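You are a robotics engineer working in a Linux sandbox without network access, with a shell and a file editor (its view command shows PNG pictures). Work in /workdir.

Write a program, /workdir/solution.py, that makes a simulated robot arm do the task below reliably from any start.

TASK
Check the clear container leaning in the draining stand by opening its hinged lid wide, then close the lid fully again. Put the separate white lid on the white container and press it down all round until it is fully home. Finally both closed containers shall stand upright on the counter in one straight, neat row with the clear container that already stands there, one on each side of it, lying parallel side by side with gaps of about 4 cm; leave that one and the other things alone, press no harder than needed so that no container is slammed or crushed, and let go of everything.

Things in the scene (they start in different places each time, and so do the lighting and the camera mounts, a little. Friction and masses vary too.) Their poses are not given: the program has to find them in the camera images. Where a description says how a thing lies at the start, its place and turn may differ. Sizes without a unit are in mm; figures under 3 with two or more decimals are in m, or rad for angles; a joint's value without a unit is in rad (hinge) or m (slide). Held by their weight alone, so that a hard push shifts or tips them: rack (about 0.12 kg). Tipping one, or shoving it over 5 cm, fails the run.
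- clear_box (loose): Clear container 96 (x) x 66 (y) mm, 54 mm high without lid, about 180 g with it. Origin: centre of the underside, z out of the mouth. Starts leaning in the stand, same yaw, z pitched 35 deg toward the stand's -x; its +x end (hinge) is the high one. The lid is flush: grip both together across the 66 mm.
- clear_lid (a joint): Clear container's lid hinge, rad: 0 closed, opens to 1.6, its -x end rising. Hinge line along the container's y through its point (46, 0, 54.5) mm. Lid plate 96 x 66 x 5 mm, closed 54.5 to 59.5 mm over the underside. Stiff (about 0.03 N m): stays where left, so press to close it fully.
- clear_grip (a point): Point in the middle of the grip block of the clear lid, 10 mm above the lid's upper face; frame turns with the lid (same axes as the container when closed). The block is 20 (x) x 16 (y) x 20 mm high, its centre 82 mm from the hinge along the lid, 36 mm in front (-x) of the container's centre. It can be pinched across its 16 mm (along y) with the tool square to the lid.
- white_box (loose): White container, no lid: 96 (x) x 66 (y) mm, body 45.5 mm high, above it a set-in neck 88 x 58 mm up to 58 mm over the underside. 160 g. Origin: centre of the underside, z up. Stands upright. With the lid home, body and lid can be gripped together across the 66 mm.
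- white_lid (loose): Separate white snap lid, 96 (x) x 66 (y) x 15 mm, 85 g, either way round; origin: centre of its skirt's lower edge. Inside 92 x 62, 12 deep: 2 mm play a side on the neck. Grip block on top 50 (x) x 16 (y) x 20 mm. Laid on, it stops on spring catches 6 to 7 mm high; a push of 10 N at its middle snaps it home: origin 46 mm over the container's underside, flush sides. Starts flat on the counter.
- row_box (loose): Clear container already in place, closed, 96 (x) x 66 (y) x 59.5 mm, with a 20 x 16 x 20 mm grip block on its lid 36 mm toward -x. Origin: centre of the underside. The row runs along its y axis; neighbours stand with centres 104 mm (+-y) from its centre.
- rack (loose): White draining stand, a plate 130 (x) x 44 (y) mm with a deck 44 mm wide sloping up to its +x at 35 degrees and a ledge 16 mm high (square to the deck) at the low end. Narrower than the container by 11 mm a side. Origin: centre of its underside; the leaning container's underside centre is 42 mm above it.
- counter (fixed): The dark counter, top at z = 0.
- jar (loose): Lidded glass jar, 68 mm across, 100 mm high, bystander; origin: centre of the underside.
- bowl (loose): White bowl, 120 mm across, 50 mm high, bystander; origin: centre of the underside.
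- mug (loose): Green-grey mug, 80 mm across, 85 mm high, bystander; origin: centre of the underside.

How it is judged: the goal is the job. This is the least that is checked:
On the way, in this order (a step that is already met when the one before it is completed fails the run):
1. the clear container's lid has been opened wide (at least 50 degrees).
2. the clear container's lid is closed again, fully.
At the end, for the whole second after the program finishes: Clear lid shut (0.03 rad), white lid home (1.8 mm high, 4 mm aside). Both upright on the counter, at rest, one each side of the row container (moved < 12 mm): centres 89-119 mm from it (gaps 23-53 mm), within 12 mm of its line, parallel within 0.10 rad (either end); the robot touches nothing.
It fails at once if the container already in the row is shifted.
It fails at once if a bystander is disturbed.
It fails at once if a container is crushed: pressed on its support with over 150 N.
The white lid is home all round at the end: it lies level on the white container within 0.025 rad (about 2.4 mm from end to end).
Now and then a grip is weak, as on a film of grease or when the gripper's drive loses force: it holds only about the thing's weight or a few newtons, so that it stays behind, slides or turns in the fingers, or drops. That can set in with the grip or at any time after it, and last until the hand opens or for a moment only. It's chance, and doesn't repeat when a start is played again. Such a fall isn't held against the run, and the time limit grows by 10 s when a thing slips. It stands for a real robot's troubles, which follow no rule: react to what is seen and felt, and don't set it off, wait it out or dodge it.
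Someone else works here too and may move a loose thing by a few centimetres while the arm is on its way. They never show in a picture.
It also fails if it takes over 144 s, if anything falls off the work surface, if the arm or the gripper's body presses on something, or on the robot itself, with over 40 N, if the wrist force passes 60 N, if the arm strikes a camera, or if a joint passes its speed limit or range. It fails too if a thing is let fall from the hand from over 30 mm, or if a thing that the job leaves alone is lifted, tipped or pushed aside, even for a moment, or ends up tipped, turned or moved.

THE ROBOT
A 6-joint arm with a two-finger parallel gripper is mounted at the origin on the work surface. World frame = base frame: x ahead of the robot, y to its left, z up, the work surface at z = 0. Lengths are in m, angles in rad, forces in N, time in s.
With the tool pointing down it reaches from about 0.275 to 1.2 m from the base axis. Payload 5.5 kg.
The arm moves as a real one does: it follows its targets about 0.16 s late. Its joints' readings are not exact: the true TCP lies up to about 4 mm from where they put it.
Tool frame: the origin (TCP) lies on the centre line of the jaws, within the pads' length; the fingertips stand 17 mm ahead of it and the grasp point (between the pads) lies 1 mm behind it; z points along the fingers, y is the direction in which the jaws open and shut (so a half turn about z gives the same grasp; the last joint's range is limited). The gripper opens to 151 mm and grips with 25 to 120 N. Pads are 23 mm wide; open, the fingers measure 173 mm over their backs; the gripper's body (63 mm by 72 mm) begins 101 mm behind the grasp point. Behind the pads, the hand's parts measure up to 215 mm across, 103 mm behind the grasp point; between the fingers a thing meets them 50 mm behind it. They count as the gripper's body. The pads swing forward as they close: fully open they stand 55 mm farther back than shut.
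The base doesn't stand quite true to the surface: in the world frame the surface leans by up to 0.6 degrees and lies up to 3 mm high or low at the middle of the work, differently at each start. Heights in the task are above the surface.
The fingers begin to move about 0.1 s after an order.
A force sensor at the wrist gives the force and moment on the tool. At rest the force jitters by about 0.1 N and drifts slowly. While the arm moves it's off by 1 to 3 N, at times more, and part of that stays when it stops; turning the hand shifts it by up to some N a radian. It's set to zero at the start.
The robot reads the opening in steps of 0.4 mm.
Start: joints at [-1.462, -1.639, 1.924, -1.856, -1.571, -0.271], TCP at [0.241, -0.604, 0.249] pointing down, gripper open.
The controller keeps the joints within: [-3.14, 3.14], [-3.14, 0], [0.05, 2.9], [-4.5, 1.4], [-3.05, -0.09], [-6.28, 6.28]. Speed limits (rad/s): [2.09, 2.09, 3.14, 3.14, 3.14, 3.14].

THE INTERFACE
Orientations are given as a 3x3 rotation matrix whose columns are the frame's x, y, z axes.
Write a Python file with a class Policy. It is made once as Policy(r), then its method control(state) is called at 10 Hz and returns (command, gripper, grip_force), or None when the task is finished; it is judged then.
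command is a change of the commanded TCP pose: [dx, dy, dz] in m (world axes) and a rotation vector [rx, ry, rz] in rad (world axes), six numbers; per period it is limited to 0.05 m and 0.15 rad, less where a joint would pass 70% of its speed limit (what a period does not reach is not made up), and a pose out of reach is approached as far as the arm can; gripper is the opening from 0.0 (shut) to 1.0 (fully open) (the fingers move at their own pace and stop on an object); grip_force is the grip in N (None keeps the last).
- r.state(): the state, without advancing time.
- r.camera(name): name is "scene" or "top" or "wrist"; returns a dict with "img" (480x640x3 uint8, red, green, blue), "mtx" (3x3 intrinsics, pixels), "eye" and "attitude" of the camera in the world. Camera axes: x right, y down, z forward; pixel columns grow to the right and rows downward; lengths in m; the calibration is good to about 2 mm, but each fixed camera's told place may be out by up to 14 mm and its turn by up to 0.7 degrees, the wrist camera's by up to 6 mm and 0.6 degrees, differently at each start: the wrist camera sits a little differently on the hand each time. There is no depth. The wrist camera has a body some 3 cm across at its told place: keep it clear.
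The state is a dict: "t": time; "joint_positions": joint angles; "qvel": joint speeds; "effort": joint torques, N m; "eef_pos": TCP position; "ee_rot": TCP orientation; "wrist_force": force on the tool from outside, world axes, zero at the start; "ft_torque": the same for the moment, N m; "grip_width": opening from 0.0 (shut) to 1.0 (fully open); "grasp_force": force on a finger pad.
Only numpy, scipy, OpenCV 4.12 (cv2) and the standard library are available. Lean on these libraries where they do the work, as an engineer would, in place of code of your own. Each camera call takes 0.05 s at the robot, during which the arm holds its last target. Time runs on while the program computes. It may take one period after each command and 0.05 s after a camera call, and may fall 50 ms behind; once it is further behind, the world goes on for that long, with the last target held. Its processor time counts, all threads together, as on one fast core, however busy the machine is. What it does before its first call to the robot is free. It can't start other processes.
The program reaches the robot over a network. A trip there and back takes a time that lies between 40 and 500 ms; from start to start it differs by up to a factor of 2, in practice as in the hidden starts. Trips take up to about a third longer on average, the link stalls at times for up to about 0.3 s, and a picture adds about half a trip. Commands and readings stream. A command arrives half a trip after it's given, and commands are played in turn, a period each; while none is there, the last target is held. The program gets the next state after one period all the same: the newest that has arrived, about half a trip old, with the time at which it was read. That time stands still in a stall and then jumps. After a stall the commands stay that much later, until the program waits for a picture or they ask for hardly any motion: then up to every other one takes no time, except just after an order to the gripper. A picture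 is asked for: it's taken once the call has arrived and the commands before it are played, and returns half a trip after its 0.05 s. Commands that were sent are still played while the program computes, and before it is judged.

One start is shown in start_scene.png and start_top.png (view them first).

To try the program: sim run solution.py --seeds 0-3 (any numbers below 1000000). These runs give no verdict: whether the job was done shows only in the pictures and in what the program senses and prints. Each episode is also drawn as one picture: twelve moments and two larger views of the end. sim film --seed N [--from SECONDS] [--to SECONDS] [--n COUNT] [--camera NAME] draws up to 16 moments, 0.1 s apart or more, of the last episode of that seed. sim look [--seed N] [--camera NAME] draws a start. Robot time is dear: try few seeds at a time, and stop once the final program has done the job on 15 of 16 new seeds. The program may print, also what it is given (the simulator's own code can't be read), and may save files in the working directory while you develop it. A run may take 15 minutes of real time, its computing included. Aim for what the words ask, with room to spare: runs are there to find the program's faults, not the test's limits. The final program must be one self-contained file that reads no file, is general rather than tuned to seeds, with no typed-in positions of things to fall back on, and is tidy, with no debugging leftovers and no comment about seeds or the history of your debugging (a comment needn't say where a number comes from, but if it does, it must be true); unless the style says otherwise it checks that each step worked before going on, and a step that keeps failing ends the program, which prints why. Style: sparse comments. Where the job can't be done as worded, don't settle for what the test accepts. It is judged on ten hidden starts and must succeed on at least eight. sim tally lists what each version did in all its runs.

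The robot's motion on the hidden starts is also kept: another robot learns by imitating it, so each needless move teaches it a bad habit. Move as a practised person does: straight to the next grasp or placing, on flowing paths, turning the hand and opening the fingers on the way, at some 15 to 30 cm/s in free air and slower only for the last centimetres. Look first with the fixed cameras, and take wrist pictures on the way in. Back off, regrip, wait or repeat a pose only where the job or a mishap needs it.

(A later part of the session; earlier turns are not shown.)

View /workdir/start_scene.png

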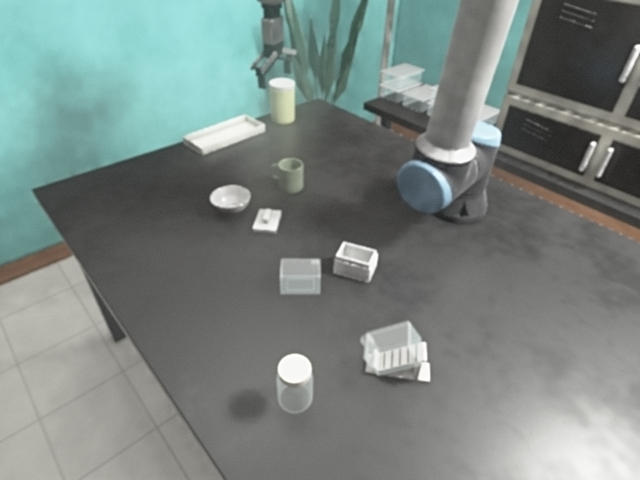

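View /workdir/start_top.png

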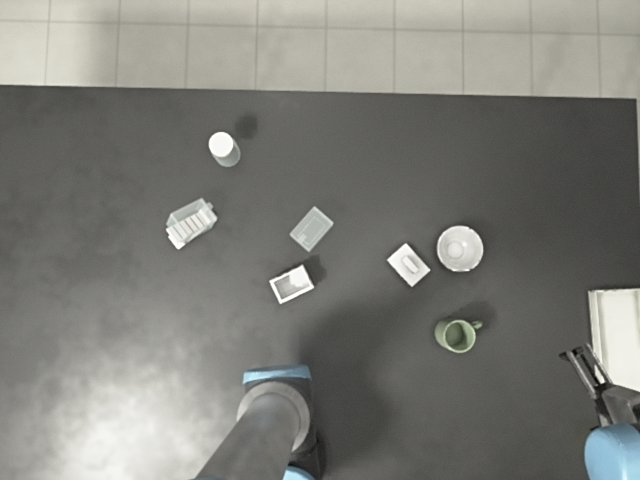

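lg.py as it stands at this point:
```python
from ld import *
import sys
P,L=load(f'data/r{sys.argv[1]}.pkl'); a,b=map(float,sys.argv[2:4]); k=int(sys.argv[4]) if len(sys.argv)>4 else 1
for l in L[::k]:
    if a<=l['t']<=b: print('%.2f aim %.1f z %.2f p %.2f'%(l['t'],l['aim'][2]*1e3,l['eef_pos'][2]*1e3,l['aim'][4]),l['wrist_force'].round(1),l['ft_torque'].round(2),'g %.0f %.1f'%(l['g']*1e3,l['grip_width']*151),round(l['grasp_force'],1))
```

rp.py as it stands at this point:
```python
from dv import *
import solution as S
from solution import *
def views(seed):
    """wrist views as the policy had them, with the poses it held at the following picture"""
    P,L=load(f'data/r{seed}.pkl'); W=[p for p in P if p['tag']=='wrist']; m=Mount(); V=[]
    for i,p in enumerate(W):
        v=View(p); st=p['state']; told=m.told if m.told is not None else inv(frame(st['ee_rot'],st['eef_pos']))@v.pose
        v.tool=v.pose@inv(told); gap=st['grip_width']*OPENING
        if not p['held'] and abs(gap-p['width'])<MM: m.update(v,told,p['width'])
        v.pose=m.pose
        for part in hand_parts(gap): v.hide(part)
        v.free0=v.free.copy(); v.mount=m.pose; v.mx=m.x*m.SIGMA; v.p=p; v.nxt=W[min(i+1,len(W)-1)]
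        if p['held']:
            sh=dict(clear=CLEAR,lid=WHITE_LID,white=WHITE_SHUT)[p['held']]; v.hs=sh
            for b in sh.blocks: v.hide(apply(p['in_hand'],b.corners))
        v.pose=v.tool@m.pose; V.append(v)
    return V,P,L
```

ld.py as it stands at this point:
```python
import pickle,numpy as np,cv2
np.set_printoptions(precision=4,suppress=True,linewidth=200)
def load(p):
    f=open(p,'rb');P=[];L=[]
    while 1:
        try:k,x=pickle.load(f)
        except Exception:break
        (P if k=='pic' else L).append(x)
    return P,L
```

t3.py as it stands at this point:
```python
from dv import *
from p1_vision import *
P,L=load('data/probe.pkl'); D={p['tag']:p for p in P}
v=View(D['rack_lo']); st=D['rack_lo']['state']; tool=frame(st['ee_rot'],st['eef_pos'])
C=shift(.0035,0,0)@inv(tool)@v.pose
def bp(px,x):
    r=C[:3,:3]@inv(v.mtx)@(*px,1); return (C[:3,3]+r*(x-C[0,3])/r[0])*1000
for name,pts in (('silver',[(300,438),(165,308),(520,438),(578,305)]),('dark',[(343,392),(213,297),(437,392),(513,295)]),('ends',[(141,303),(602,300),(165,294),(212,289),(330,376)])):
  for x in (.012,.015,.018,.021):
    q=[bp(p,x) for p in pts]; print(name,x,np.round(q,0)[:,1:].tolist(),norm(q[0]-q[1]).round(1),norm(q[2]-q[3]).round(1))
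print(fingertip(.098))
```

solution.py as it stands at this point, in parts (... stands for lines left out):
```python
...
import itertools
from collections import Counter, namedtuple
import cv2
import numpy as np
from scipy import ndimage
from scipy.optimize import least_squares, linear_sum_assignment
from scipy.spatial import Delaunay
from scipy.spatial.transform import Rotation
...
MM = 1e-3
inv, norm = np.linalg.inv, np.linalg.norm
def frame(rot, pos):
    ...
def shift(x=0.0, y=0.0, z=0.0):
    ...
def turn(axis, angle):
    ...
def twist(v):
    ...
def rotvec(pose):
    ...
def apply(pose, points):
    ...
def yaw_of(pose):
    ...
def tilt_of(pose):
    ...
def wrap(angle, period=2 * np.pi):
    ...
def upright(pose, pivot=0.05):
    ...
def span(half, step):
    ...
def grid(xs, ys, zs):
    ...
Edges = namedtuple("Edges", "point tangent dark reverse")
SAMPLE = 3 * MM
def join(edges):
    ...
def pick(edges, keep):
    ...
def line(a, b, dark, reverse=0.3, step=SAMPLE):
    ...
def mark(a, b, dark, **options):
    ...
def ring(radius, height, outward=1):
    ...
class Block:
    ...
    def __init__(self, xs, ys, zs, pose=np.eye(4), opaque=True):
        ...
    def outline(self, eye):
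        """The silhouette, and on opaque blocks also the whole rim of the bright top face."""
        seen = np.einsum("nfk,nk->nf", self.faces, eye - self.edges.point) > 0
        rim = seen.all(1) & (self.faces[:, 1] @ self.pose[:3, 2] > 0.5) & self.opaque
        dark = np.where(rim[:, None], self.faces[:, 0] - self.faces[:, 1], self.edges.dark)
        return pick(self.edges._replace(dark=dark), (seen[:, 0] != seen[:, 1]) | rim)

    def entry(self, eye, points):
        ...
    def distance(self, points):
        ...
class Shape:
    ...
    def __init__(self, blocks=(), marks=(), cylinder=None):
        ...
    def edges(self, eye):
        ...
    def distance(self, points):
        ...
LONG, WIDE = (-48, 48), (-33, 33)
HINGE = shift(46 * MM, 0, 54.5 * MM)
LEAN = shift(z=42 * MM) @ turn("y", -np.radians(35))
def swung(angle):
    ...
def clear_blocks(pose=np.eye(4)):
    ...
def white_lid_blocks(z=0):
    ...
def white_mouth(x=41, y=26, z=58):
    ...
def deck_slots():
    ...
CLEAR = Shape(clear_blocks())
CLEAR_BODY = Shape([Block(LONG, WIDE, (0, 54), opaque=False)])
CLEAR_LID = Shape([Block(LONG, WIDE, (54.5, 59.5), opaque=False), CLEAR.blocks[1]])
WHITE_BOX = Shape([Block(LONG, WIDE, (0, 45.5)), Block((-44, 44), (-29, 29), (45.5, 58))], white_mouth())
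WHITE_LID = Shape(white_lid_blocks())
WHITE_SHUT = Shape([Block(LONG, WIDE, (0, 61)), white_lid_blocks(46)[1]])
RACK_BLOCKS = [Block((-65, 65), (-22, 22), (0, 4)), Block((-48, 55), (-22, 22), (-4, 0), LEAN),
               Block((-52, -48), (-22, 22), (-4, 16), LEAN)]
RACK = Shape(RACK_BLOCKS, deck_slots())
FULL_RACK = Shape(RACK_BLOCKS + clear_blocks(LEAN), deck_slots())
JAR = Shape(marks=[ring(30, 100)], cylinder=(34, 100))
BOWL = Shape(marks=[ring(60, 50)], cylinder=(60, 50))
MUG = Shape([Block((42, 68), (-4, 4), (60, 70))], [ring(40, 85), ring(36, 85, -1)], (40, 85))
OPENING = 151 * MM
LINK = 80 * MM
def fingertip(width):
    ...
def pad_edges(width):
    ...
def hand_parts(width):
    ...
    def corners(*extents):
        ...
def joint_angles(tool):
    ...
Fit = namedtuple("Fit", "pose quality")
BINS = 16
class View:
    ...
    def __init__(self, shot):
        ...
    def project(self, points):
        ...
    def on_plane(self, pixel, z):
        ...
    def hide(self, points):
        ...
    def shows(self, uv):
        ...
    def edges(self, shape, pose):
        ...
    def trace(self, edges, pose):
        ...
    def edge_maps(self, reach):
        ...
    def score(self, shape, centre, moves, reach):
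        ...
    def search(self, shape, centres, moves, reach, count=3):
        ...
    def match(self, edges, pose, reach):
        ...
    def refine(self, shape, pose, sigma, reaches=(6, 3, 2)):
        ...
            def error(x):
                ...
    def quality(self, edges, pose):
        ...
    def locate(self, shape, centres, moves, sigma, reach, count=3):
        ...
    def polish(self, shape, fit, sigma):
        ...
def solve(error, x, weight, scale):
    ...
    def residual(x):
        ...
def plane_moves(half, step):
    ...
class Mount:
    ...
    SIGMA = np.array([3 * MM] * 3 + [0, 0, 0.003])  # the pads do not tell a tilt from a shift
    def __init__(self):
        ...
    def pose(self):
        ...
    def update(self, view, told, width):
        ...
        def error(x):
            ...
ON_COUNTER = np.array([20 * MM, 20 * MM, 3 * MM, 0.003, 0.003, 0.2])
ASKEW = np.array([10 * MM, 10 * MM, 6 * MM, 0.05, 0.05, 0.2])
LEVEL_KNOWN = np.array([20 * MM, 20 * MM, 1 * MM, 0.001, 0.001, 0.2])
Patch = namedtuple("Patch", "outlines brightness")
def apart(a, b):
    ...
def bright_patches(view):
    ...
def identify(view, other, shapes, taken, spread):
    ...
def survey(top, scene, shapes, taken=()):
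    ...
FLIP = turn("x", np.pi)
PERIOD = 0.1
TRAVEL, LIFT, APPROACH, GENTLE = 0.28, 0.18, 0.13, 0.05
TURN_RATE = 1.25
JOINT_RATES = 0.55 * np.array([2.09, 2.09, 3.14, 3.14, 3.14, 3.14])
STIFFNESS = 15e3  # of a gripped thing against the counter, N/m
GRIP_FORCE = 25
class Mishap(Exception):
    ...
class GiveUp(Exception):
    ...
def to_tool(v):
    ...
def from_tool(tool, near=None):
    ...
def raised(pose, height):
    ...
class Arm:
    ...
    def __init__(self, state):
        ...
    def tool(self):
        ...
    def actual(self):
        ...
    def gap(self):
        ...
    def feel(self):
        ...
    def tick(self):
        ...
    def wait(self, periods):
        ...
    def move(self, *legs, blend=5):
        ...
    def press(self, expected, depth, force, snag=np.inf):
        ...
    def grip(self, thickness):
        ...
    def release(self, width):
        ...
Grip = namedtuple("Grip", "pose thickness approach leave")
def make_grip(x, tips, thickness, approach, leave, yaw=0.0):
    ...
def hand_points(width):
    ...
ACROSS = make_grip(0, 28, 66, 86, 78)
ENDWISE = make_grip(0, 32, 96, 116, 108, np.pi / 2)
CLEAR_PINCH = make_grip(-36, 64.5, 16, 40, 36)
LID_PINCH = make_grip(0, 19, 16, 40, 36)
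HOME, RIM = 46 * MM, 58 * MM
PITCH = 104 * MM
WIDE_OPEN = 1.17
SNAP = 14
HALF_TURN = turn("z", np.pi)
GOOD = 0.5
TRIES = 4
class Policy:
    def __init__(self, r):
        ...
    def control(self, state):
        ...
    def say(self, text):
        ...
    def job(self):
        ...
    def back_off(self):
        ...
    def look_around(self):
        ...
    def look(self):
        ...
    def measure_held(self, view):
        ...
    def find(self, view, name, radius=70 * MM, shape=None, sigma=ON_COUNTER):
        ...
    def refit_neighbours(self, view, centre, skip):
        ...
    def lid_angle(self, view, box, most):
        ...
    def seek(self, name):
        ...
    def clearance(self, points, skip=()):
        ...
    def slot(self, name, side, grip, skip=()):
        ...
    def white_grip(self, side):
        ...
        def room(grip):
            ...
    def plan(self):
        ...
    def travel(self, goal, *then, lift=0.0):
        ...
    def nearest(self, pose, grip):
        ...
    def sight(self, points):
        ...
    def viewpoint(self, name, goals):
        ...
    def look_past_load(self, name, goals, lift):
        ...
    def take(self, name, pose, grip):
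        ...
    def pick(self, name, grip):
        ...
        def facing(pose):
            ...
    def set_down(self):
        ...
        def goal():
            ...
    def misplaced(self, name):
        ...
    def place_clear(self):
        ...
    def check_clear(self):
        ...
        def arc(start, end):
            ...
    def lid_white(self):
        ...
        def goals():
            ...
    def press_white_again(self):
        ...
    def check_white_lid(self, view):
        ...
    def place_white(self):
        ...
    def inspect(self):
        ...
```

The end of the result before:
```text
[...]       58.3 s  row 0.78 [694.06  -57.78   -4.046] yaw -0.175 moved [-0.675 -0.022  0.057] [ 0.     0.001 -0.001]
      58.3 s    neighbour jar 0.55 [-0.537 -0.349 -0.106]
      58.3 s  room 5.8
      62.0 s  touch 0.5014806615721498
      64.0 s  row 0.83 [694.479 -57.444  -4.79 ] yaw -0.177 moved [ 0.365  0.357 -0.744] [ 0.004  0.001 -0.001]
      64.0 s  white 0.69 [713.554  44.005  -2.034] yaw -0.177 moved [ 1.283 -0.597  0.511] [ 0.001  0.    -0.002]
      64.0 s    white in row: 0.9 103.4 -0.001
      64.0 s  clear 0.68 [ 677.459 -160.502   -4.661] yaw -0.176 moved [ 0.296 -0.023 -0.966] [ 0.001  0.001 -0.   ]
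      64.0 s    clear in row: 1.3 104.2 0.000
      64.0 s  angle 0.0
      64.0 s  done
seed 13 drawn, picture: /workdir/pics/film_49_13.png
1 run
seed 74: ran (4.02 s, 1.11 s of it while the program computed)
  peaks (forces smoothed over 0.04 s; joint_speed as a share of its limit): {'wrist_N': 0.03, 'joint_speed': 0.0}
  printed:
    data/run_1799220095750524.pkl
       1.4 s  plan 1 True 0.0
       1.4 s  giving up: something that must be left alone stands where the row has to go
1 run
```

```bash
cd /workdir; cat p1_vision.py p2_task.py | grep -v "^ *#D " > solution.py; grep -h -E "peaks|held" out_125.txt out_16.txt; python3 lg.py 125 42 52 3; python3 lg.py 16 48.2 52; sim film --seed 16 --from 48.4 --to 51.4 --n 12 --camera scene
cat > t17.py <<'E'
from rp import *
V,P,L=views(125); K=[i for i,v in enumerate(V) if v.p['held']=='lid']
I=[draw(V[k],[(WHITE_BOX,V[k+1].p['poses']['white']),(WHITE_LID,V[k].tool@V[k+1].p['in_hand'])],(320,320),3) for k in K[:3]]
print([v.mx*1e3 for v in V[-5:]])
V,P,L=views(16); I.append(draw(V[-1],[(WHITE_SHUT,V[-1].tool@V[-1].p['in_hand'])],(320,320),3))
tile(I,2)
d=pickle.load(open('data/start_74.pkl','rb')); p=Policy(None); p.poses=survey(View(d['top']),View(d['scene']),p.shapes)
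for sg in(-1,1):
  for g in(ACROSS,ENDWISE):
    pl,r=p.slot('white',sg*p.poses['row'][:3,1],g,('lid',)); print(sg,r,(inv(p.poses['row'])@pl)[:3,3],(inv(pl)@p.poses['jar'])[:3,3])
E
python3 t17.py
```

View /workdir/m.png

```text
  peaks (forces smoothed over 0.04 s; joint_speed as a share of its limit): {'wrist_N': 23.75, 'joint_speed': 0.52}; upsets: ['white_box was moved 32 mm at 4.8 s']
      21.5 s  held 0.43 0.51 [ 1.253 -0.068  0.734] [ 0.001 -0.     0.002] | [ 3.257  0.322 -3.344] [ 0.007 -0.208  0.004]
      40.7 s  held 0.89 0.90 [ 0.68   0.188 -0.852] [-0.     0.002  0.   ] | [ 0.522  0.125 -1.168] [-0.001  0.008  0.   ]
      45.2 s  held 0.64 0.75 [ 0.444  0.882 -0.388] [-0.     0.     0.002] | [-3.136 -0.345 -2.472] [-0.     0.168 -0.002]
      51.5 s  held 0.74 0.79 [-0.142 -0.285 -1.376] [ 0.    -0.002 -0.002] | [-2.837 -0.243  2.025] [-0.     0.165 -0.003]
      53.3 s  held 0.77 0.79 [-0.133 -0.263 -0.921] [ 0.     0.001 -0.001] | [-2.927 -0.293  1.889] [-0.     0.166 -0.002]
  peaks (forces smoothed over 0.04 s; joint_speed as a share of its limit): {'wrist_N': 61.0, 'joint_speed': 0.52}; upsets: ['white_box was moved 20 mm at 4.7 s']
      14.1 s  held 0.55 0.57 [0.488 0.202 0.288] [ 0.    -0.001 -0.002] | [0.622 0.182 0.076] [ 0.001 -0.017 -0.001]
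      34.9 s  held 0.91 0.91 [ 0.225  0.445 -0.698] [0.    0.003 0.004] | [ 0.121  0.415 -0.931] [-0.     0.009  0.004]
      49.7 s  held 0.04 0.31 [-1.227  0.688 -0.023] [-0.     0.001 -0.   ] | [ 4.486 -0.729 -7.914] [0.002 0.353 0.006]
42.08 aim 95.1 z 108.08 p -0.00 [-0.3 -0.6 -0.5] [ 0.16  0.   -0.01] g 0 13.9 30.3
42.38 aim 94.4 z 96.16 p -0.00 [ 0.2 -0.8 -1.4] [ 0.01  0.   -0.01] g 0 13.9 30.3
42.69 aim 92.5 z 95.02 p -0.00 [-0.3 -1.1 -0.9] [-0.   -0.01  0.  ] g 0 13.9 30.3
42.98 aim 91.6 z 94.17 p -0.00 [-0.1 -1.  -0.7] [ 0.   -0.   -0.02] g 0 13.9 30.3
43.29 aim 89.9 z 92.50 p -0.00 [-0.3 -1.1 -0.9] [ 0.  0. -0.] g 0 13.9 30.3
43.59 aim 88.9 z 91.45 p -0.00 [-1.2 -1.5  1.8] [-0.08  0.55 -0.01] g 0 13.9 30.6
43.88 aim 99.9 z 90.23 p -0.00 [-2.3 -2.1  5. ] [-0.28  0.9  -0.01] g 0 13.9 31.1
44.15 aim 123.6 z 89.72 p -0.00 [-1.3 -1.1  1.2] [-0.13  0.3  -0.  ] g 0 13.9 30.6
44.47 aim 123.1 z 101.21 p -0.00 [-0.4 -1.4 -0.9] [-0.14  0.    0.01] g 0 13.9 30.3
45.48 aim 122.6 z 122.49 p -0.00 [-0.2 -1.1 -0.7] [-0.    0.01 -0.  ] g 0 13.9 30.3
45.77 aim 116.6 z 122.49 p -0.00 [-0.3 -1.  -0.8] [ 0.06  0.01 -0.01] g 0 13.9 30.3
46.08 aim 99.3 z 122.19 p -0.00 [0.3 0.4 0.3] [ 0.12 -0.    0.01] g 0 13.9 30.3
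46.39 aim 96.5 z 111.85 p -0.00 [-0.8 -2.5 -1.3] [-0.15 -0.   -0.01] g 0 13.9 30.3
46.68 aim 96.4 z 98.98 p -0.00 [-0.  -1.7 -0.9] [-0.01  0.01  0.  ] g 0 13.9 30.3
46.98 aim 94.4 z 96.52 p -0.00 [-0.2 -1.1 -0.9] [ 0. -0. -0.] g 0 13.9 30.3
47.27 aim 93.4 z 96.00 p -0.00 [-0.6 -1.  -1. ] [-0.   -0.01 -0.01] g 0 13.9 30.3
47.58 aim 91.6 z 94.20 p -0.00 [-0.2 -1.1 -1.2] [ 0.01  0.   -0.  ] g 0 13.9 30.3
47.88 aim 90.5 z 93.07 p -0.00 [-0.  -1.1 -1. ] [ 0.01 -0.   -0.01] g 0 13.9 30.3
48.19 aim 88.9 z 91.47 p -0.00 [-0.7 -1.5  0.1] [-0.05  0.26 -0.  ] g 0 13.9 30.4
48.47 aim 87.9 z 90.46 p -0.00 [-1.4 -0.7  4.7] [ 0.15  0.64 -0.01] g 0 13.9 31.0
48.78 aim 86.5 z 89.03 p -0.00 [-0.8 -1.8  2.2] [-0.17  0.3   0.01] g 0 13.9 30.7
49.09 aim 85.1 z 87.74 p -0.00 [-0.  -1.7 -0.2] [-0.13  0.06 -0.  ] g 0 13.9 30.4
49.38 aim 83.8 z 86.37 p -0.00 [-0.5 -1.5 -0.1] [-0.01  0.04 -0.01] g 0 13.9 30.4
49.67 aim 83.2 z 85.04 p -0.00 [-0.2 -1.1 -0.4] [-0.03  0.03  0.01] g 0 13.9 30.4
49.98 aim 86.7 z 84.53 p -0.00 [-4.1  0.7 17. ] [ 0.72  1.89 -0.01] g 0 13.9 32.6
50.27 aim 112.6 z 84.48 p -0.00 [-4.8  0.7 21.7] [ 0.85  2.19 -0.02] g 0 13.9 33.2
50.52 aim 125.6 z 86.71 p -0.00 [-0.5 -0.9 -3.6] [0.02 0.01 0.01] g 0 13.9 30.1
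50.89 aim 124.0 z 114.80 p -0.00 [ 0.8 -0.2 -2.4] [-0.27 -0.02 -0.01] g 0 13.9 30.1
48.26 aim 95.5 z 59.72 p 0.00 [ 0.1 -0.1 -3.3] [-0.23  0.11  0.01] g 0 65.6 28.1
48.37 aim 99.4 z 67.24 p 0.00 [ 1.1 -1.1 -2.6] [-0.2   0.09  0.01] g 0 65.6 28.1
48.46 aim 103.3 z 72.30 p 0.00 [-0.6 -1.  -2.7] [-0.13  0.03 -0.  ] g 0 65.6 28.1
48.56 aim 106.7 z 76.86 p 0.00 [ 0.4  1.3 -2. ] [-0.06  0.01  0.01] g 0 65.6 28.1
48.63 aim 109.2 z 79.95 p 0.00 [ 0.5 -1.5 -1.2] [-0.01  0.    0.01] g 0 65.6 28.1
48.77 aim 110.6 z 85.25 p 0.00 [ 2.  -2.3 -3. ] [-0.   -0.01 -0.  ] g 0 65.6 28.1
48.87 aim 111.1 z 89.01 p 0.00 [-0.  -0.9 -2.4] [ 0.01  0.   -0.02] g 0 65.6 28.1
48.97 aim 110.6 z 92.61 p 0.00 [ 1.8  0.8 -3.3] [-0.06  0.05  0.01] g 0 65.6 28.2
49.91 aim 108.2 z 111.09 p 0.00 [-0.5  0.1 -0.4] [0.01 0.02 0.01] g 0 71.1 0.0
50.01 aim 102.8 z 111.10 p 0.00 [-0.5  0.  -0.1] [0.01 0.04 0.01] g 0 71.1 0.0
50.13 aim 94.9 z 111.11 p 0.00 [-0.6 -0.  -0.1] [0.01 0.03 0.01] g 0 71.1 0.0
50.23 aim 86.1 z 111.11 p 0.00 [-0.6 -0.  -0.1] [0.01 0.03 0.01] g 0 71.1 0.0
50.38 aim 78.6 z 111.11 p 0.00 [-0.6 -0.2  0.1] [0.01 0.03 0.01] g 0 71.1 0.0
50.46 aim 74.1 z 111.07 p 0.00 [-0.6 -0.2  0.1] [0.01 0.03 0.01] g 0 71.1 0.0
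50.52 aim 72.1 z 110.95 p 0.00 [-0.7 -0.  -0.2] [0.   0.03 0.02] g 0 63.4 0.0
50.69 aim 72.1 z 110.34 p 0.00 [-0.3 -0.  -0.1] [0.02 0.03 0.02] g 47 35.2 0.0
50.76 aim 72.1 z 109.27 p 0.00 [-0.5  0.   0.1] [0.01 0.01 0.01] g 47 24.6 0.0
50.86 aim 72.1 z 105.73 p 0.00 [-0.7 -0.   0.4] [0.01 0.02 0.01] g 47 8.8 0.0
50.99 aim 75.1 z 97.30 p 0.00 [0.3 0.  0.6] [0.   0.03 0.02] g 47 0.0 0.0
picture: /workdir/pics/part_1_16.png
[array([-0.5263,  0.4919,  1.74  ,  0.    ,  0.    , -4.346 ]), array([-0.5263,  0.4919,  1.74  ,  0.    ,  0.    , -4.346 ]), array([-0.5263,  0.4919,  1.74  ,  0.    ,  0.    , -4.346 ]), array([-0.5263,  0.4919,  1.74  ,  0.    ,  0.    , -4.346 ]), array([-0.5263,  0.4919,  1.74  ,  0.    ,  0.    , -4.346 ])]
-1 0.0 [-0.    -0.104  0.   ] [ 0.0562  0.0529 -0.0009]
-1 0.0 [-0.    -0.104  0.   ] [ 0.0562  0.0529 -0.0009]
1 0.015347008157479722 [-0.     0.104 -0.   ] [ 0.0562  0.2609 -0.0009]
1 0.03798317373629074 [-0.     0.104 -0.   ] [ 0.0562  0.2609 -0.0009]
```

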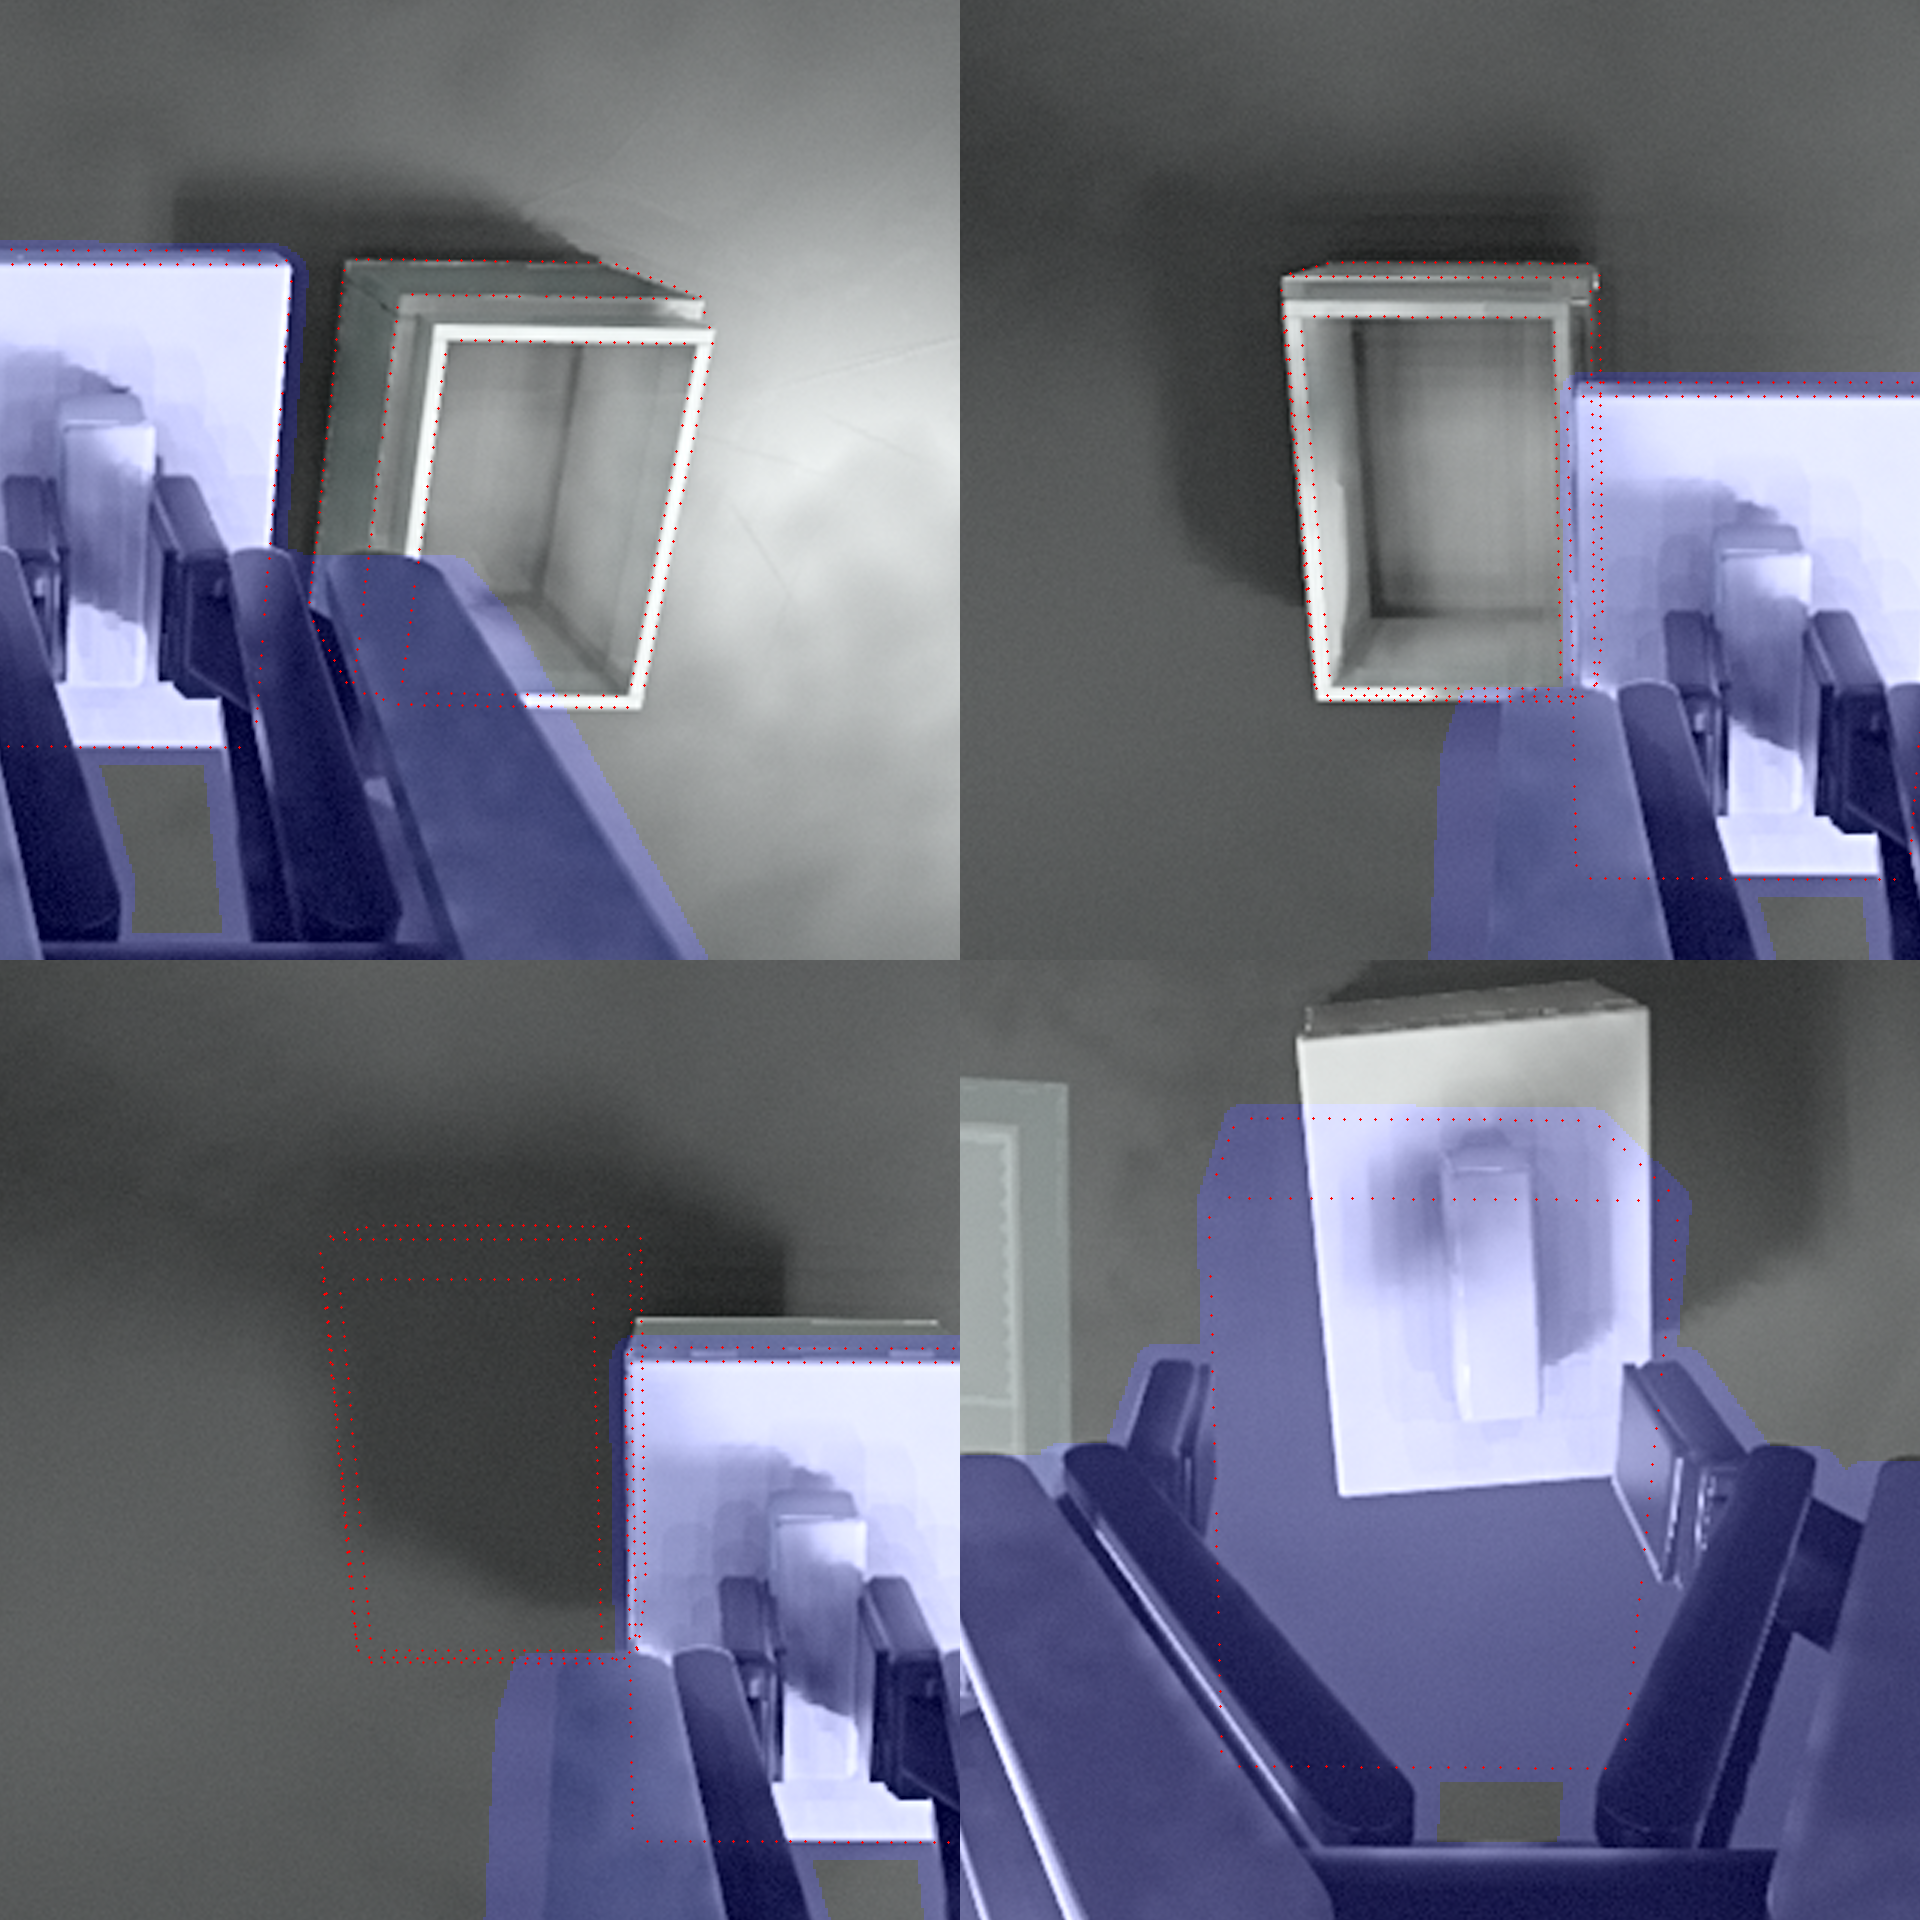

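```bash
cd /workdir; cat > t18.py <<'E'
from rp import *
V,P,L=views(125); K=[i for i,v in enumerate(V) if v.p['held']=='lid']
print([ (v.mx*1e3).round(1) for v in V[:7]])
for k in K[:2]:
    v=V[k]; g=V[k+1].p['poses']['white']; e=v.tool[:3,3]-v.p['state']['eef_pos']
    print('tool',v.tool[:3,3],'lag',e*1e3,'eye',v.pose[:3,3],'box',g[:3,3],'rim',apply(g,np.array([[0,0,.058]])),rotvec(inv(upright(g))@g))
    f=v.refine(WHITE_BOX,g,np.array([.02,.02,.02,.05,.05,.2])); print(f.quality,apply(f.pose,np.array([[0,0,.058]])),rotvec(inv(upright(f.pose))@f.pose))
for k in K:
    v=V[k]; v.free,v.pose=v.free0,v.mount; e=inv(LID_PINCH.pose)
    f=v.refine(WHITE_LID,v.p['in_hand'],np.array([.005,.002,.005,.003,.05,.005]),(3,2,2)); d=inv(e)@f.pose; print('lid',f.quality,d[:3,3]*1e3,rotvec(d))
    if k>K[1]:
        f=v.locate(WHITE_SHUT,[turn('y',a)@e@shift(z=-HOME) for a in span(.1,.02)],grid(span(.006,.002),[0],span(.006,.002)),np.array([.005,.002,.005,.003,.05,.005]),1); d=inv(e)@f.pose@shift(z=HOME); print('  shut',f.quality,d[:3,3]*1e3,rotvec(d))
P2,_=load('data/probe.pkl'); D={p['tag']:p for p in P2}
for t in('wb_moving','wb_hi'):
    v=View(D[t]); f=v.locate(WHITE_BOX,[shift(.533,-.305,0)@turn('z',.09)],plane_moves(.01,.002),ON_COUNTER,1); print(t,f.pose[:3,3]*1e3,v.pose[:3,3]*1e3)
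E
python3 t18.py; python3 lg.py 125 38 39.6; python3 lg.py 125 47.9 50.1
```

```text
[array([-0.8,  0.5,  1.9,  0. ,  0. , -5.7]), array([-0.8,  0.4,  1.8,  0. ,  0. , -5.4]), array([-0.7,  0.5,  1.8,  0. ,  0. , -5.3]), array([-0.6,  0.5,  1.5,  0. ,  0. , -5.3]), array([-0.6,  0.5,  1.5,  0. ,  0. , -5.3]), array([-0.6,  0.5,  1.7,  0. ,  0. , -4.5]), array([-0.5,  0.5,  1.7,  0. ,  0. , -4.3])]
tool [ 0.4611 -0.1177  0.115 ] lag [ 0.7284 -6.677  -3.4692] eye [ 0.3796 -0.1582  0.3198] box [ 0.4514 -0.0166 -0.0018] rim [[ 0.4511 -0.0168  0.0562]] [-0.0008  0.0051 -0.    ]
0.8531638342314589 [[ 0.4511 -0.0168  0.0562]] [-0.0017  0.0082 -0.    ]
tool [0.452  0.0522 0.1234] lag [ 0.2113 -9.2134  0.7352] eye [0.3706 0.0126 0.3284] box [ 0.4515 -0.015  -0.0008] rim [[ 0.4511 -0.0153  0.0572]] [-0.0036  0.0084 -0.    ]
0.7204590073285534 [[ 0.451  -0.0153  0.0574]] [-0.0049  0.0104 -0.    ]
lid 0.8960933273322628 [ 0.5334  0.1334 -1.1414] [-0.0003  0.0077  0.0004]
lid 0.7337611758705295 [-0.2482 -0.1383 -6.1305] [ 0.      0.0289 -0.0019]
lid 0.7424478904029349 [ 1.0619  0.7594 -2.874 ] [-0.0002 -0.0045  0.0006]
  shut 0.8257217681131347 [ 0.6873  0.8069 -2.6297] [ 0.0004  0.0145 -0.0013]
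lid 0.770932471615874 [ 0.6827  0.4924 -3.8808] [ 0.0002  0.0055 -0.0002]
  shut 0.8527417871593094 [ 0.5184  0.4453 -4.0933] [0.0002 0.0108 0.0001]
wb_moving [ 531.9794 -305.5243    4.0135] [ 619.4932 -287.8392  416.9555]
wb_hi [ 531.9241 -305.4692    3.7789] [ 624.1353 -280.5807  416.2786]
38.08 aim 40.4 z 95.53 p 0.00 [-1.7 -1.3 -0.4] [-0.04  0.06 -0.01] g 40 39.9 0.0
38.17 aim 36.3 z 86.58 p 0.00 [-1.  -1.2  1.4] [-0.07  0.09  0.  ] g 40 39.9 0.0
38.28 aim 34.4 z 75.41 p 0.00 [-1.3 -1.3  0.4] [-0.02  0.05  0.  ] g 40 39.9 0.0
38.38 aim 33.8 z 64.70 p 0.00 [ 0.2 -0.8  0.4] [-0.02  0.03 -0.01] g 40 39.9 0.0
38.48 aim 33.8 z 55.42 p 0.00 [-0.1 -0.6 -0.2] [-0.    0.    0.01] g 0 39.9 0.0
38.58 aim 33.8 z 46.28 p 0.00 [ 0.4 -1.3 -0.2] [ 0.01  0.01 -0.  ] g 0 39.9 0.0
38.69 aim 33.8 z 39.95 p 0.00 [-0.6 -2.1  0.4] [-0.01  0.   -0.01] g 0 39.9 0.0
38.78 aim 33.8 z 36.66 p 0.00 [-0.3 -1.6 -0.2] [-0.01  0.01 -0.  ] g 0 39.9 0.0
38.83 aim 33.8 z 35.57 p 0.00 [-0.2 -1.   0.6] [ 0.    0.01 -0.01] g 0 39.9 0.0
38.99 aim 33.8 z 34.11 p 0.00 [-0.  -0.7 -0. ] [-0.01 -0.   -0.02] g 0 27.1 0.0
39.08 aim 35.9 z 34.13 p 0.00 [ 3.4 -3.7  3.5] [-0.67 -0.76  0.  ] g 0 14.3 25.6
39.17 aim 41.2 z 34.18 p 0.00 [-1.3 -0.4  6.4] [ 0.31  0.41 -0.01] g 0 14.3 26.5
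39.26 aim 49.9 z 34.17 p 0.00 [-1.4 -0.1  6.7] [ 0.37  0.48 -0.  ] g 0 14.3 26.5
39.36 aim 61.0 z 34.17 p 0.00 [-1.4  0.   6.9] [ 0.39  0.52 -0.01] g 0 14.3 26.5
39.42 aim 73.3 z 34.18 p 0.00 [-1.6 -0.   6.8] [ 0.39  0.53 -0.01] g 0 14.3 26.5
39.58 aim 84.8 z 35.04 p 0.00 [-0.3 -1.4 -1.3] [-0.03 -0.01  0.01] g 0 14.3 25.5
47.99 aim 89.9 z 92.46 p -0.00 [-0.1 -1.4 -1. ] [0.   0.01 0.  ] g 0 13.9 30.3
48.08 aim 89.4 z 91.98 p -0.00 [-0.3 -1.1 -0.9] [-0.    0.02  0.01] g 0 13.9 30.3
48.19 aim 88.9 z 91.47 p -0.00 [-0.7 -1.5  0.1] [-0.05  0.26 -0.  ] g 0 13.9 30.4
48.25 aim 88.7 z 91.29 p -0.00 [-1.1 -1.7  0.7] [-0.09  0.39 -0.01] g 0 13.9 30.4
48.39 aim 88.1 z 90.75 p -0.00 [-0.9 -1.2  2.3] [-0.    0.46 -0.  ] g 0 13.9 30.7
48.47 aim 87.9 z 90.46 p -0.00 [-1.4 -0.7  4.7] [ 0.15  0.64 -0.01] g 0 13.9 31.0
48.54 aim 87.6 z 90.19 p -0.00 [-1.2 -1.1  5.7] [-0.    0.59 -0.02] g 0 13.9 31.1
48.63 aim 87.2 z 89.78 p -0.00 [-1.2 -1.8  4.2] [-0.17  0.53 -0.03] g 0 13.9 31.0
48.78 aim 86.5 z 89.03 p -0.00 [-0.8 -1.8  2.2] [-0.17  0.3   0.01] g 0 13.9 30.7
48.86 aim 86.1 z 88.65 p -0.00 [-0.7 -1.7  0.6] [-0.15  0.18 -0.  ] g 0 13.9 30.5
48.98 aim 85.5 z 88.12 p -0.00 [-0.4 -1.   0.1] [-0.03  0.11 -0.01] g 0 13.9 30.4
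49.09 aim 85.1 z 87.74 p -0.00 [-0.  -1.7 -0.2] [-0.13  0.06 -0.  ] g 0 13.9 30.4
49.19 aim 84.7 z 87.33 p -0.00 [-0.1 -1.3  0.2] [ 0.03  0.05 -0.01] g 0 13.9 30.4
49.29 aim 84.2 z 86.84 p -0.00 [-0.3 -0.8  0.1] [ 0.11  0.08 -0.01] g 0 13.9 30.4
49.38 aim 83.8 z 86.37 p -0.00 [-0.5 -1.5 -0.1] [-0.01  0.04 -0.01] g 0 13.9 30.4
49.49 aim 83.5 z 85.80 p -0.00 [ 0.  -1.2 -0.2] [-0.07  0.03  0.  ] g 0 13.9 30.4
49.58 aim 83.4 z 85.39 p -0.00 [-0.4 -1.1 -0.4] [ 0.09  0.06 -0.01] g 0 13.9 30.4
49.67 aim 83.2 z 85.04 p -0.00 [-0.2 -1.1 -0.4] [-0.03  0.03  0.01] g 0 13.9 30.4
49.78 aim 83.1 z 84.65 p -0.00 [-2.2 -0.3  6.5] [0.39 0.99 0.02] g 0 13.9 31.3
49.89 aim 84.6 z 84.57 p -0.00 [-3.7  0.6 13.6] [ 0.61  1.58 -0.01] g 0 13.9 32.2
49.98 aim 86.7 z 84.53 p -0.00 [-4.1  0.7 17. ] [ 0.72  1.89 -0.01] g 0 13.9 32.6
50.08 aim 92.5 z 84.49 p -0.00 [-5.1  1.  20.1] [ 0.79  2.17 -0.02] g 0 13.9 33.0
```

```bash
cd /workdir; cat > t19.py <<'E'
from ld import *
import glob
for f in sorted(glob.glob('data/r[0-9]*.pkl')):
    P,L=load(f); run=[]; out=[]
    for l in L+[dict(g=1,grasp_force=0)]:
        if l['g']==0 and (l['grasp_force']>1 or run): run.append(l)
        elif run:
            g=np.array([x['grasp_force'] for x in run]); ev=[(round(run[i]['t'],1),g[i-1].round(1).item(),g[i].round(1).item()) for i in range(2,len(g)) if abs(g[i]-g[i-1])>1.5 and abs(run[i]['wrist_force'][2]-run[i-1]['wrist_force'][2])<5]
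            out.append('%.0f(%.0fmm %.1f)%s'%(run[0]['t'],run[0]['grip_width']*151,np.median(g),ev or '')); run=[]
    print(f[6:-4],*out)
E
python3 t19.py; python3 lg.py 125 39.5 42.2
```

```text
0 8(66mm 27.3) 17(14mm 25.9) 28(19mm 25.3) 40(66mm 27.8)
1 9(66mm 31.8)[(9.4, 21.2, 15.2), (9.8, 14.4, 31.9)] 17(14mm 26.1) 28(14mm 25.9) 53(66mm 27.6)
10 11(66mm 27.3)[(11.0, 27.3, 12.3), (11.5, 11.5, 32.5), (12.7, 32.5, 0.0)] 21(66mm 28.0) 32(14mm 26.1) 43(15mm 25.5) 58(66mm 29.1)
11 10(66mm 27.3) 21(14mm 25.9)[(22.5, 25.9, 0.0)] 29(14mm 27.2) 40(15mm 25.4) 54(66mm 29.5)
125 9(66mm 0.0)[(9.5, 27.3, 0.0)] 18(66mm 27.4) 29(14mm 26.1) 39(14mm 30.3)[(41.0, 25.5, 30.3)]
13 10(66mm 27.4) 22(14mm 25.7) 32(14mm 25.5)[(35.3, 25.5, 0.0)] 43(15mm 25.5) 56(68mm 29.4)
16 10(66mm 27.4) 22(14mm 26.1) 33(14mm 25.5) 47(66mm 28.1)[(49.9, 28.2, 0.0)]
2 10(66mm 27.4) 22(14mm 25.8) 33(15mm 25.4) 48(66mm 27.7)
3 8(66mm 27.4) 20(14mm 26.1) 30(14mm 25.0) 44(66mm 27.7)
4 9(66mm 29.3)[(9.8, 27.3, 29.4)] 21(14mm 26.2) 38(15mm 24.6) 50(66mm 27.6)
5 9(66mm 27.4) 19(14mm 26.1) 28(15mm 25.2) 40(66mm 29.7)
6 9(66mm 27.4) 19(14mm 25.8) 29(14mm 25.6) 41(66mm 30.1)
7 9(66mm 27.3) 19(14mm 25.9) 29(15mm 25.6) 43(66mm 27.5)
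74
8 10(66mm 27.3) 20(14mm 26.1) 31(14mm 25.8) 44(66mm 29.2)
9 10(66mm 27.4) 20(14mm 25.8) 30(15mm 25.6) 43(66mm 29.5)
39.58 aim 84.8 z 35.04 p 0.00 [-0.3 -1.4 -1.3] [-0.03 -0.01  0.01] g 0 14.3 25.5
39.69 aim 96.2 z 38.82 p 0.00 [-0.2 -1.8 -0.9] [-0.12 -0.01  0.  ] g 0 14.3 25.5
39.76 aim 106.1 z 42.89 p 0.00 [-0.5 -1.  -1.7] [-0.17 -0.01 -0.  ] g 0 14.3 25.5
39.87 aim 113.3 z 52.21 p 0.00 [ 0.2 -0.7 -1.3] [-0.2  -0.01 -0.  ] g 0 14.3 25.5
39.98 aim 117.5 z 63.96 p 0.00 [ 0.9 -3.1  0.1] [-0.18 -0.01  0.  ] g 0 14.3 25.5
40.03 aim 119.0 z 70.70 p 0.00 [-0.5 -1.4 -2.3] [-0.13 -0.01 -0.01] g 0 14.3 25.5
40.12 aim 119.9 z 80.32 p -0.00 [ 0.3 -0.5 -1.3] [-0.07 -0.02  0.  ] g 0 14.3 25.5
40.98 aim 121.9 z 118.92 p -0.00 [-0.  -1.  -0.8] [-0.01  0.01 -0.01] g 0 13.9 30.3
41.05 aim 123.9 z 118.93 p -0.00 [-0.2 -1.2 -0.9] [-0.    0.01 -0.01] g 0 13.9 30.3
41.17 aim 124.7 z 118.94 p -0.00 [-0.2 -1.1 -0.9] [-0.   -0.    0.02] g 0 13.9 30.3
41.27 aim 122.2 z 119.00 p -0.00 [-0.6 -1.4 -1.1] [-0.07 -0.01  0.  ] g 0 13.9 30.3
41.38 aim 116.4 z 119.71 p -0.00 [-0.7 -2.3 -0.9] [-0.13 -0.02  0.  ] g 0 13.9 30.3
41.48 aim 108.9 z 121.14 p -0.00 [ 1.7 -1.8 -0.4] [-0.19 -0.02 -0.  ] g 0 13.9 30.3
41.57 aim 102.2 z 122.54 p -0.00 [ 0.  -1.8  0.6] [-0.12  0.01 -0.  ] g 0 13.9 30.3
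41.68 aim 97.7 z 123.81 p -0.00 [-0.2 -3.4 -0.9] [-0.14 -0.01 -0.01] g 0 13.9 30.3
41.77 aim 95.7 z 123.34 p -0.00 [ 0.2 -2.5  0. ] [ 0.04 -0.01 -0.  ] g 0 13.9 30.3
41.86 aim 95.1 z 120.91 p -0.00 [-1.4 -0.8 -0. ] [0.16 0.02 0.01] g 0 13.9 30.3
41.97 aim 95.1 z 115.16 p -0.00 [-0.2 -0.7  0. ] [ 0.2   0.01 -0.01] g 0 13.9 30.3
42.08 aim 95.1 z 108.08 p -0.00 [-0.3 -0.6 -0.5] [ 0.16  0.   -0.01] g 0 13.9 30.3
42.17 aim 95.1 z 102.32 p -0.00 [-0.2 -0.4 -1.6] [0.07 0.01 0.  ] g 0 13.9 30.3
```

```bash
cd /workdir; sed 's/ > 0.5) & self.opaque/ > 0.5)/' solution.py > sol_old.py; diff solution.py sol_old.py; cat > t20.py <<'E'
from rp import *
import sol_old as O
for s in list(range(12))+[13,16,125]:
    V,P,L=views(s)
    for v in V:
        if v.p['held']!='clear': continue
        out=''; e=inv(ACROSS.pose); fr,po=v.free,v.pose
        for M in (S,O):
            v.free,v.pose=fr,po
            r=v.polish(M.CLEAR,v.refine(M.CLEAR,upright(v.nxt['poses']['row']),ON_COUNTER),ON_COUNTER)
            v.free,v.pose=v.free0,v.mount
            a=v.refine(M.CLEAR,e,np.array([2*MM,2*MM,.6*MM,.003,.003,.005]),(4,3,2)); mv=grid(span(21*MM,3*MM),[0],np.arange(-9,34,3)*MM)
            sg=np.array([5*MM,MM,5*MM,.005,.005,.005]); c=v.polish(M.CLEAR,v.locate(M.CLEAR,[e],mv,sg,2,1),sg)
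            sg[4]=.1; b=v.locate(M.CLEAR,[turn('y',x)@e for x in span(.8,.1)],mv,sg,2,2)
            out+=' | row %.2f %5.1f held %.2f %5.1f slid %.2f %5.1f %5.1f turn %.2f %5.2f'%(r.quality,r.pose[2,3]*1e3,a.quality,(inv(e)@a.pose)[2,3]*1e3,c.quality,*(inv(e)@c.pose)[[0,2],3]*1e3,b.quality,rotvec(inv(e)@b.pose)[1])
        print('%3d'%s,out)
E
python3 t20.py
```

```text
131c131
<         rim = seen.all(1) & (self.faces[:, 1] @ self.pose[:3, 2] > 0.5) & self.opaque
---
>         rim = seen.all(1) & (self.faces[:, 1] @ self.pose[:3, 2] > 0.5)
  0  | row 0.68  -1.2 held 0.67  -0.3 slid 0.53  -1.0  -6.9 turn 0.67 -0.00 | row 0.71   0.8 held 0.59  -0.2 slid 0.68   0.1   0.0 turn 0.69  0.02
  1  | row 0.66  -8.1 held 0.61  -2.8 slid 0.62  -1.6  -3.3 turn 0.63 -0.01 | row 0.62 -11.3 held 0.61  -2.6 slid 0.62  -1.6  -3.2 turn 0.62  0.00
  2  | row 0.65  -3.6 held 0.63  -0.5 slid 0.63  -0.3  -0.5 turn 0.63 -0.00 | row 0.58  -1.3 held 0.65  -0.4 slid 0.65  -0.3  -0.6 turn 0.60  0.02
  3  | row 0.62  -4.8 held 0.54  -0.0 slid 0.55   0.5  -0.1 turn 0.56 -0.01 | row 0.59  -4.9 held 0.60  -1.1 slid 0.62   0.2  -1.4 turn 0.62  0.02
  4  | row 0.82  -2.6 held 0.40  -1.4 slid 0.57  -3.5  -4.6 turn 0.60  0.05 | row 0.74   0.1 held 0.26   1.3 slid 0.58  -3.6  -3.9 turn 0.59  0.03
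  4  | row 0.79  -0.6 held 0.40  -1.3 slid 0.57  -3.5  -4.6 turn 0.60  0.05 | row 0.73   0.7 held 0.26   1.2 slid 0.58  -3.6  -3.9 turn 0.59  0.03
  5  | row 0.79  -4.4 held 0.55  -0.1 slid 0.53   0.1  -0.1 turn 0.53 -0.01 | row 0.74  -3.8 held 0.59   0.2 slid 0.58  -0.3  -2.5 turn 0.60  0.01
  6  | row 0.79  -1.5 held 0.56  -0.7 slid 0.56   0.2  -0.9 turn 0.56  0.00 | row 0.73  -0.6 held 0.61  -0.4 slid 0.62   0.2  -0.4 turn 0.64  0.02
  7  | row 0.80  -0.4 held 0.60  -0.3 slid 0.61   0.4  -0.3 turn 0.61  0.00 | row 0.72   0.6 held 0.65  -0.1 slid 0.65   0.4  -0.1 turn 0.65  0.01
  8  | row 0.79  -3.3 held 0.55  -0.3 slid 0.55   0.4  -0.3 turn 0.50 -0.17 | row 0.77  -2.9 held 0.54  -0.2 slid 0.54   0.4  -0.3 turn 0.55  0.22
  9  | row 0.73  -4.3 held 0.56   0.1 slid 0.55  -0.7  -1.8 turn 0.56 -0.04 | row 0.61  -2.1 held 0.58   0.1 slid 0.58  -1.5  -5.5 turn 0.59  0.03
 10  | row 0.79  -2.6 held 0.59  -0.2 slid 0.60   0.2  -0.4 turn 0.60 -0.01 | row 0.70  -2.1 held 0.63  -0.2 slid 0.63   0.2  -0.0 turn 0.63  0.01
 11  | row 0.78  -4.5 held 0.61  -0.5 slid 0.63  -0.4  -0.6 turn 0.63  0.00 | row 0.71  -5.5 held 0.56  -0.3 slid 0.58  -0.4  -0.4 turn 0.66  0.04
 13  | row 0.81  -4.1 held 0.63   0.0 slid 0.63  -0.5  -0.0 turn 0.64 -0.00 | row 0.80  -2.7 held 0.61   0.1 slid 0.62  -0.5   0.2 turn 0.63  0.02
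 16  | row 0.79  -1.6 held 0.55   0.3 slid 0.54   0.5   0.3 turn 0.57 -0.02 | row 0.58  -1.1 held 0.52   0.5 slid 0.52   0.5   0.5 turn 0.61  0.02
125  | row 0.82  -4.1 held 0.43   0.7 slid 0.47   0.7  -2.6 turn 0.51 -0.21 | row 0.70  -3.9 held 0.42   1.2 slid 0.61   1.7   4.0 turn 0.62  0.02
```

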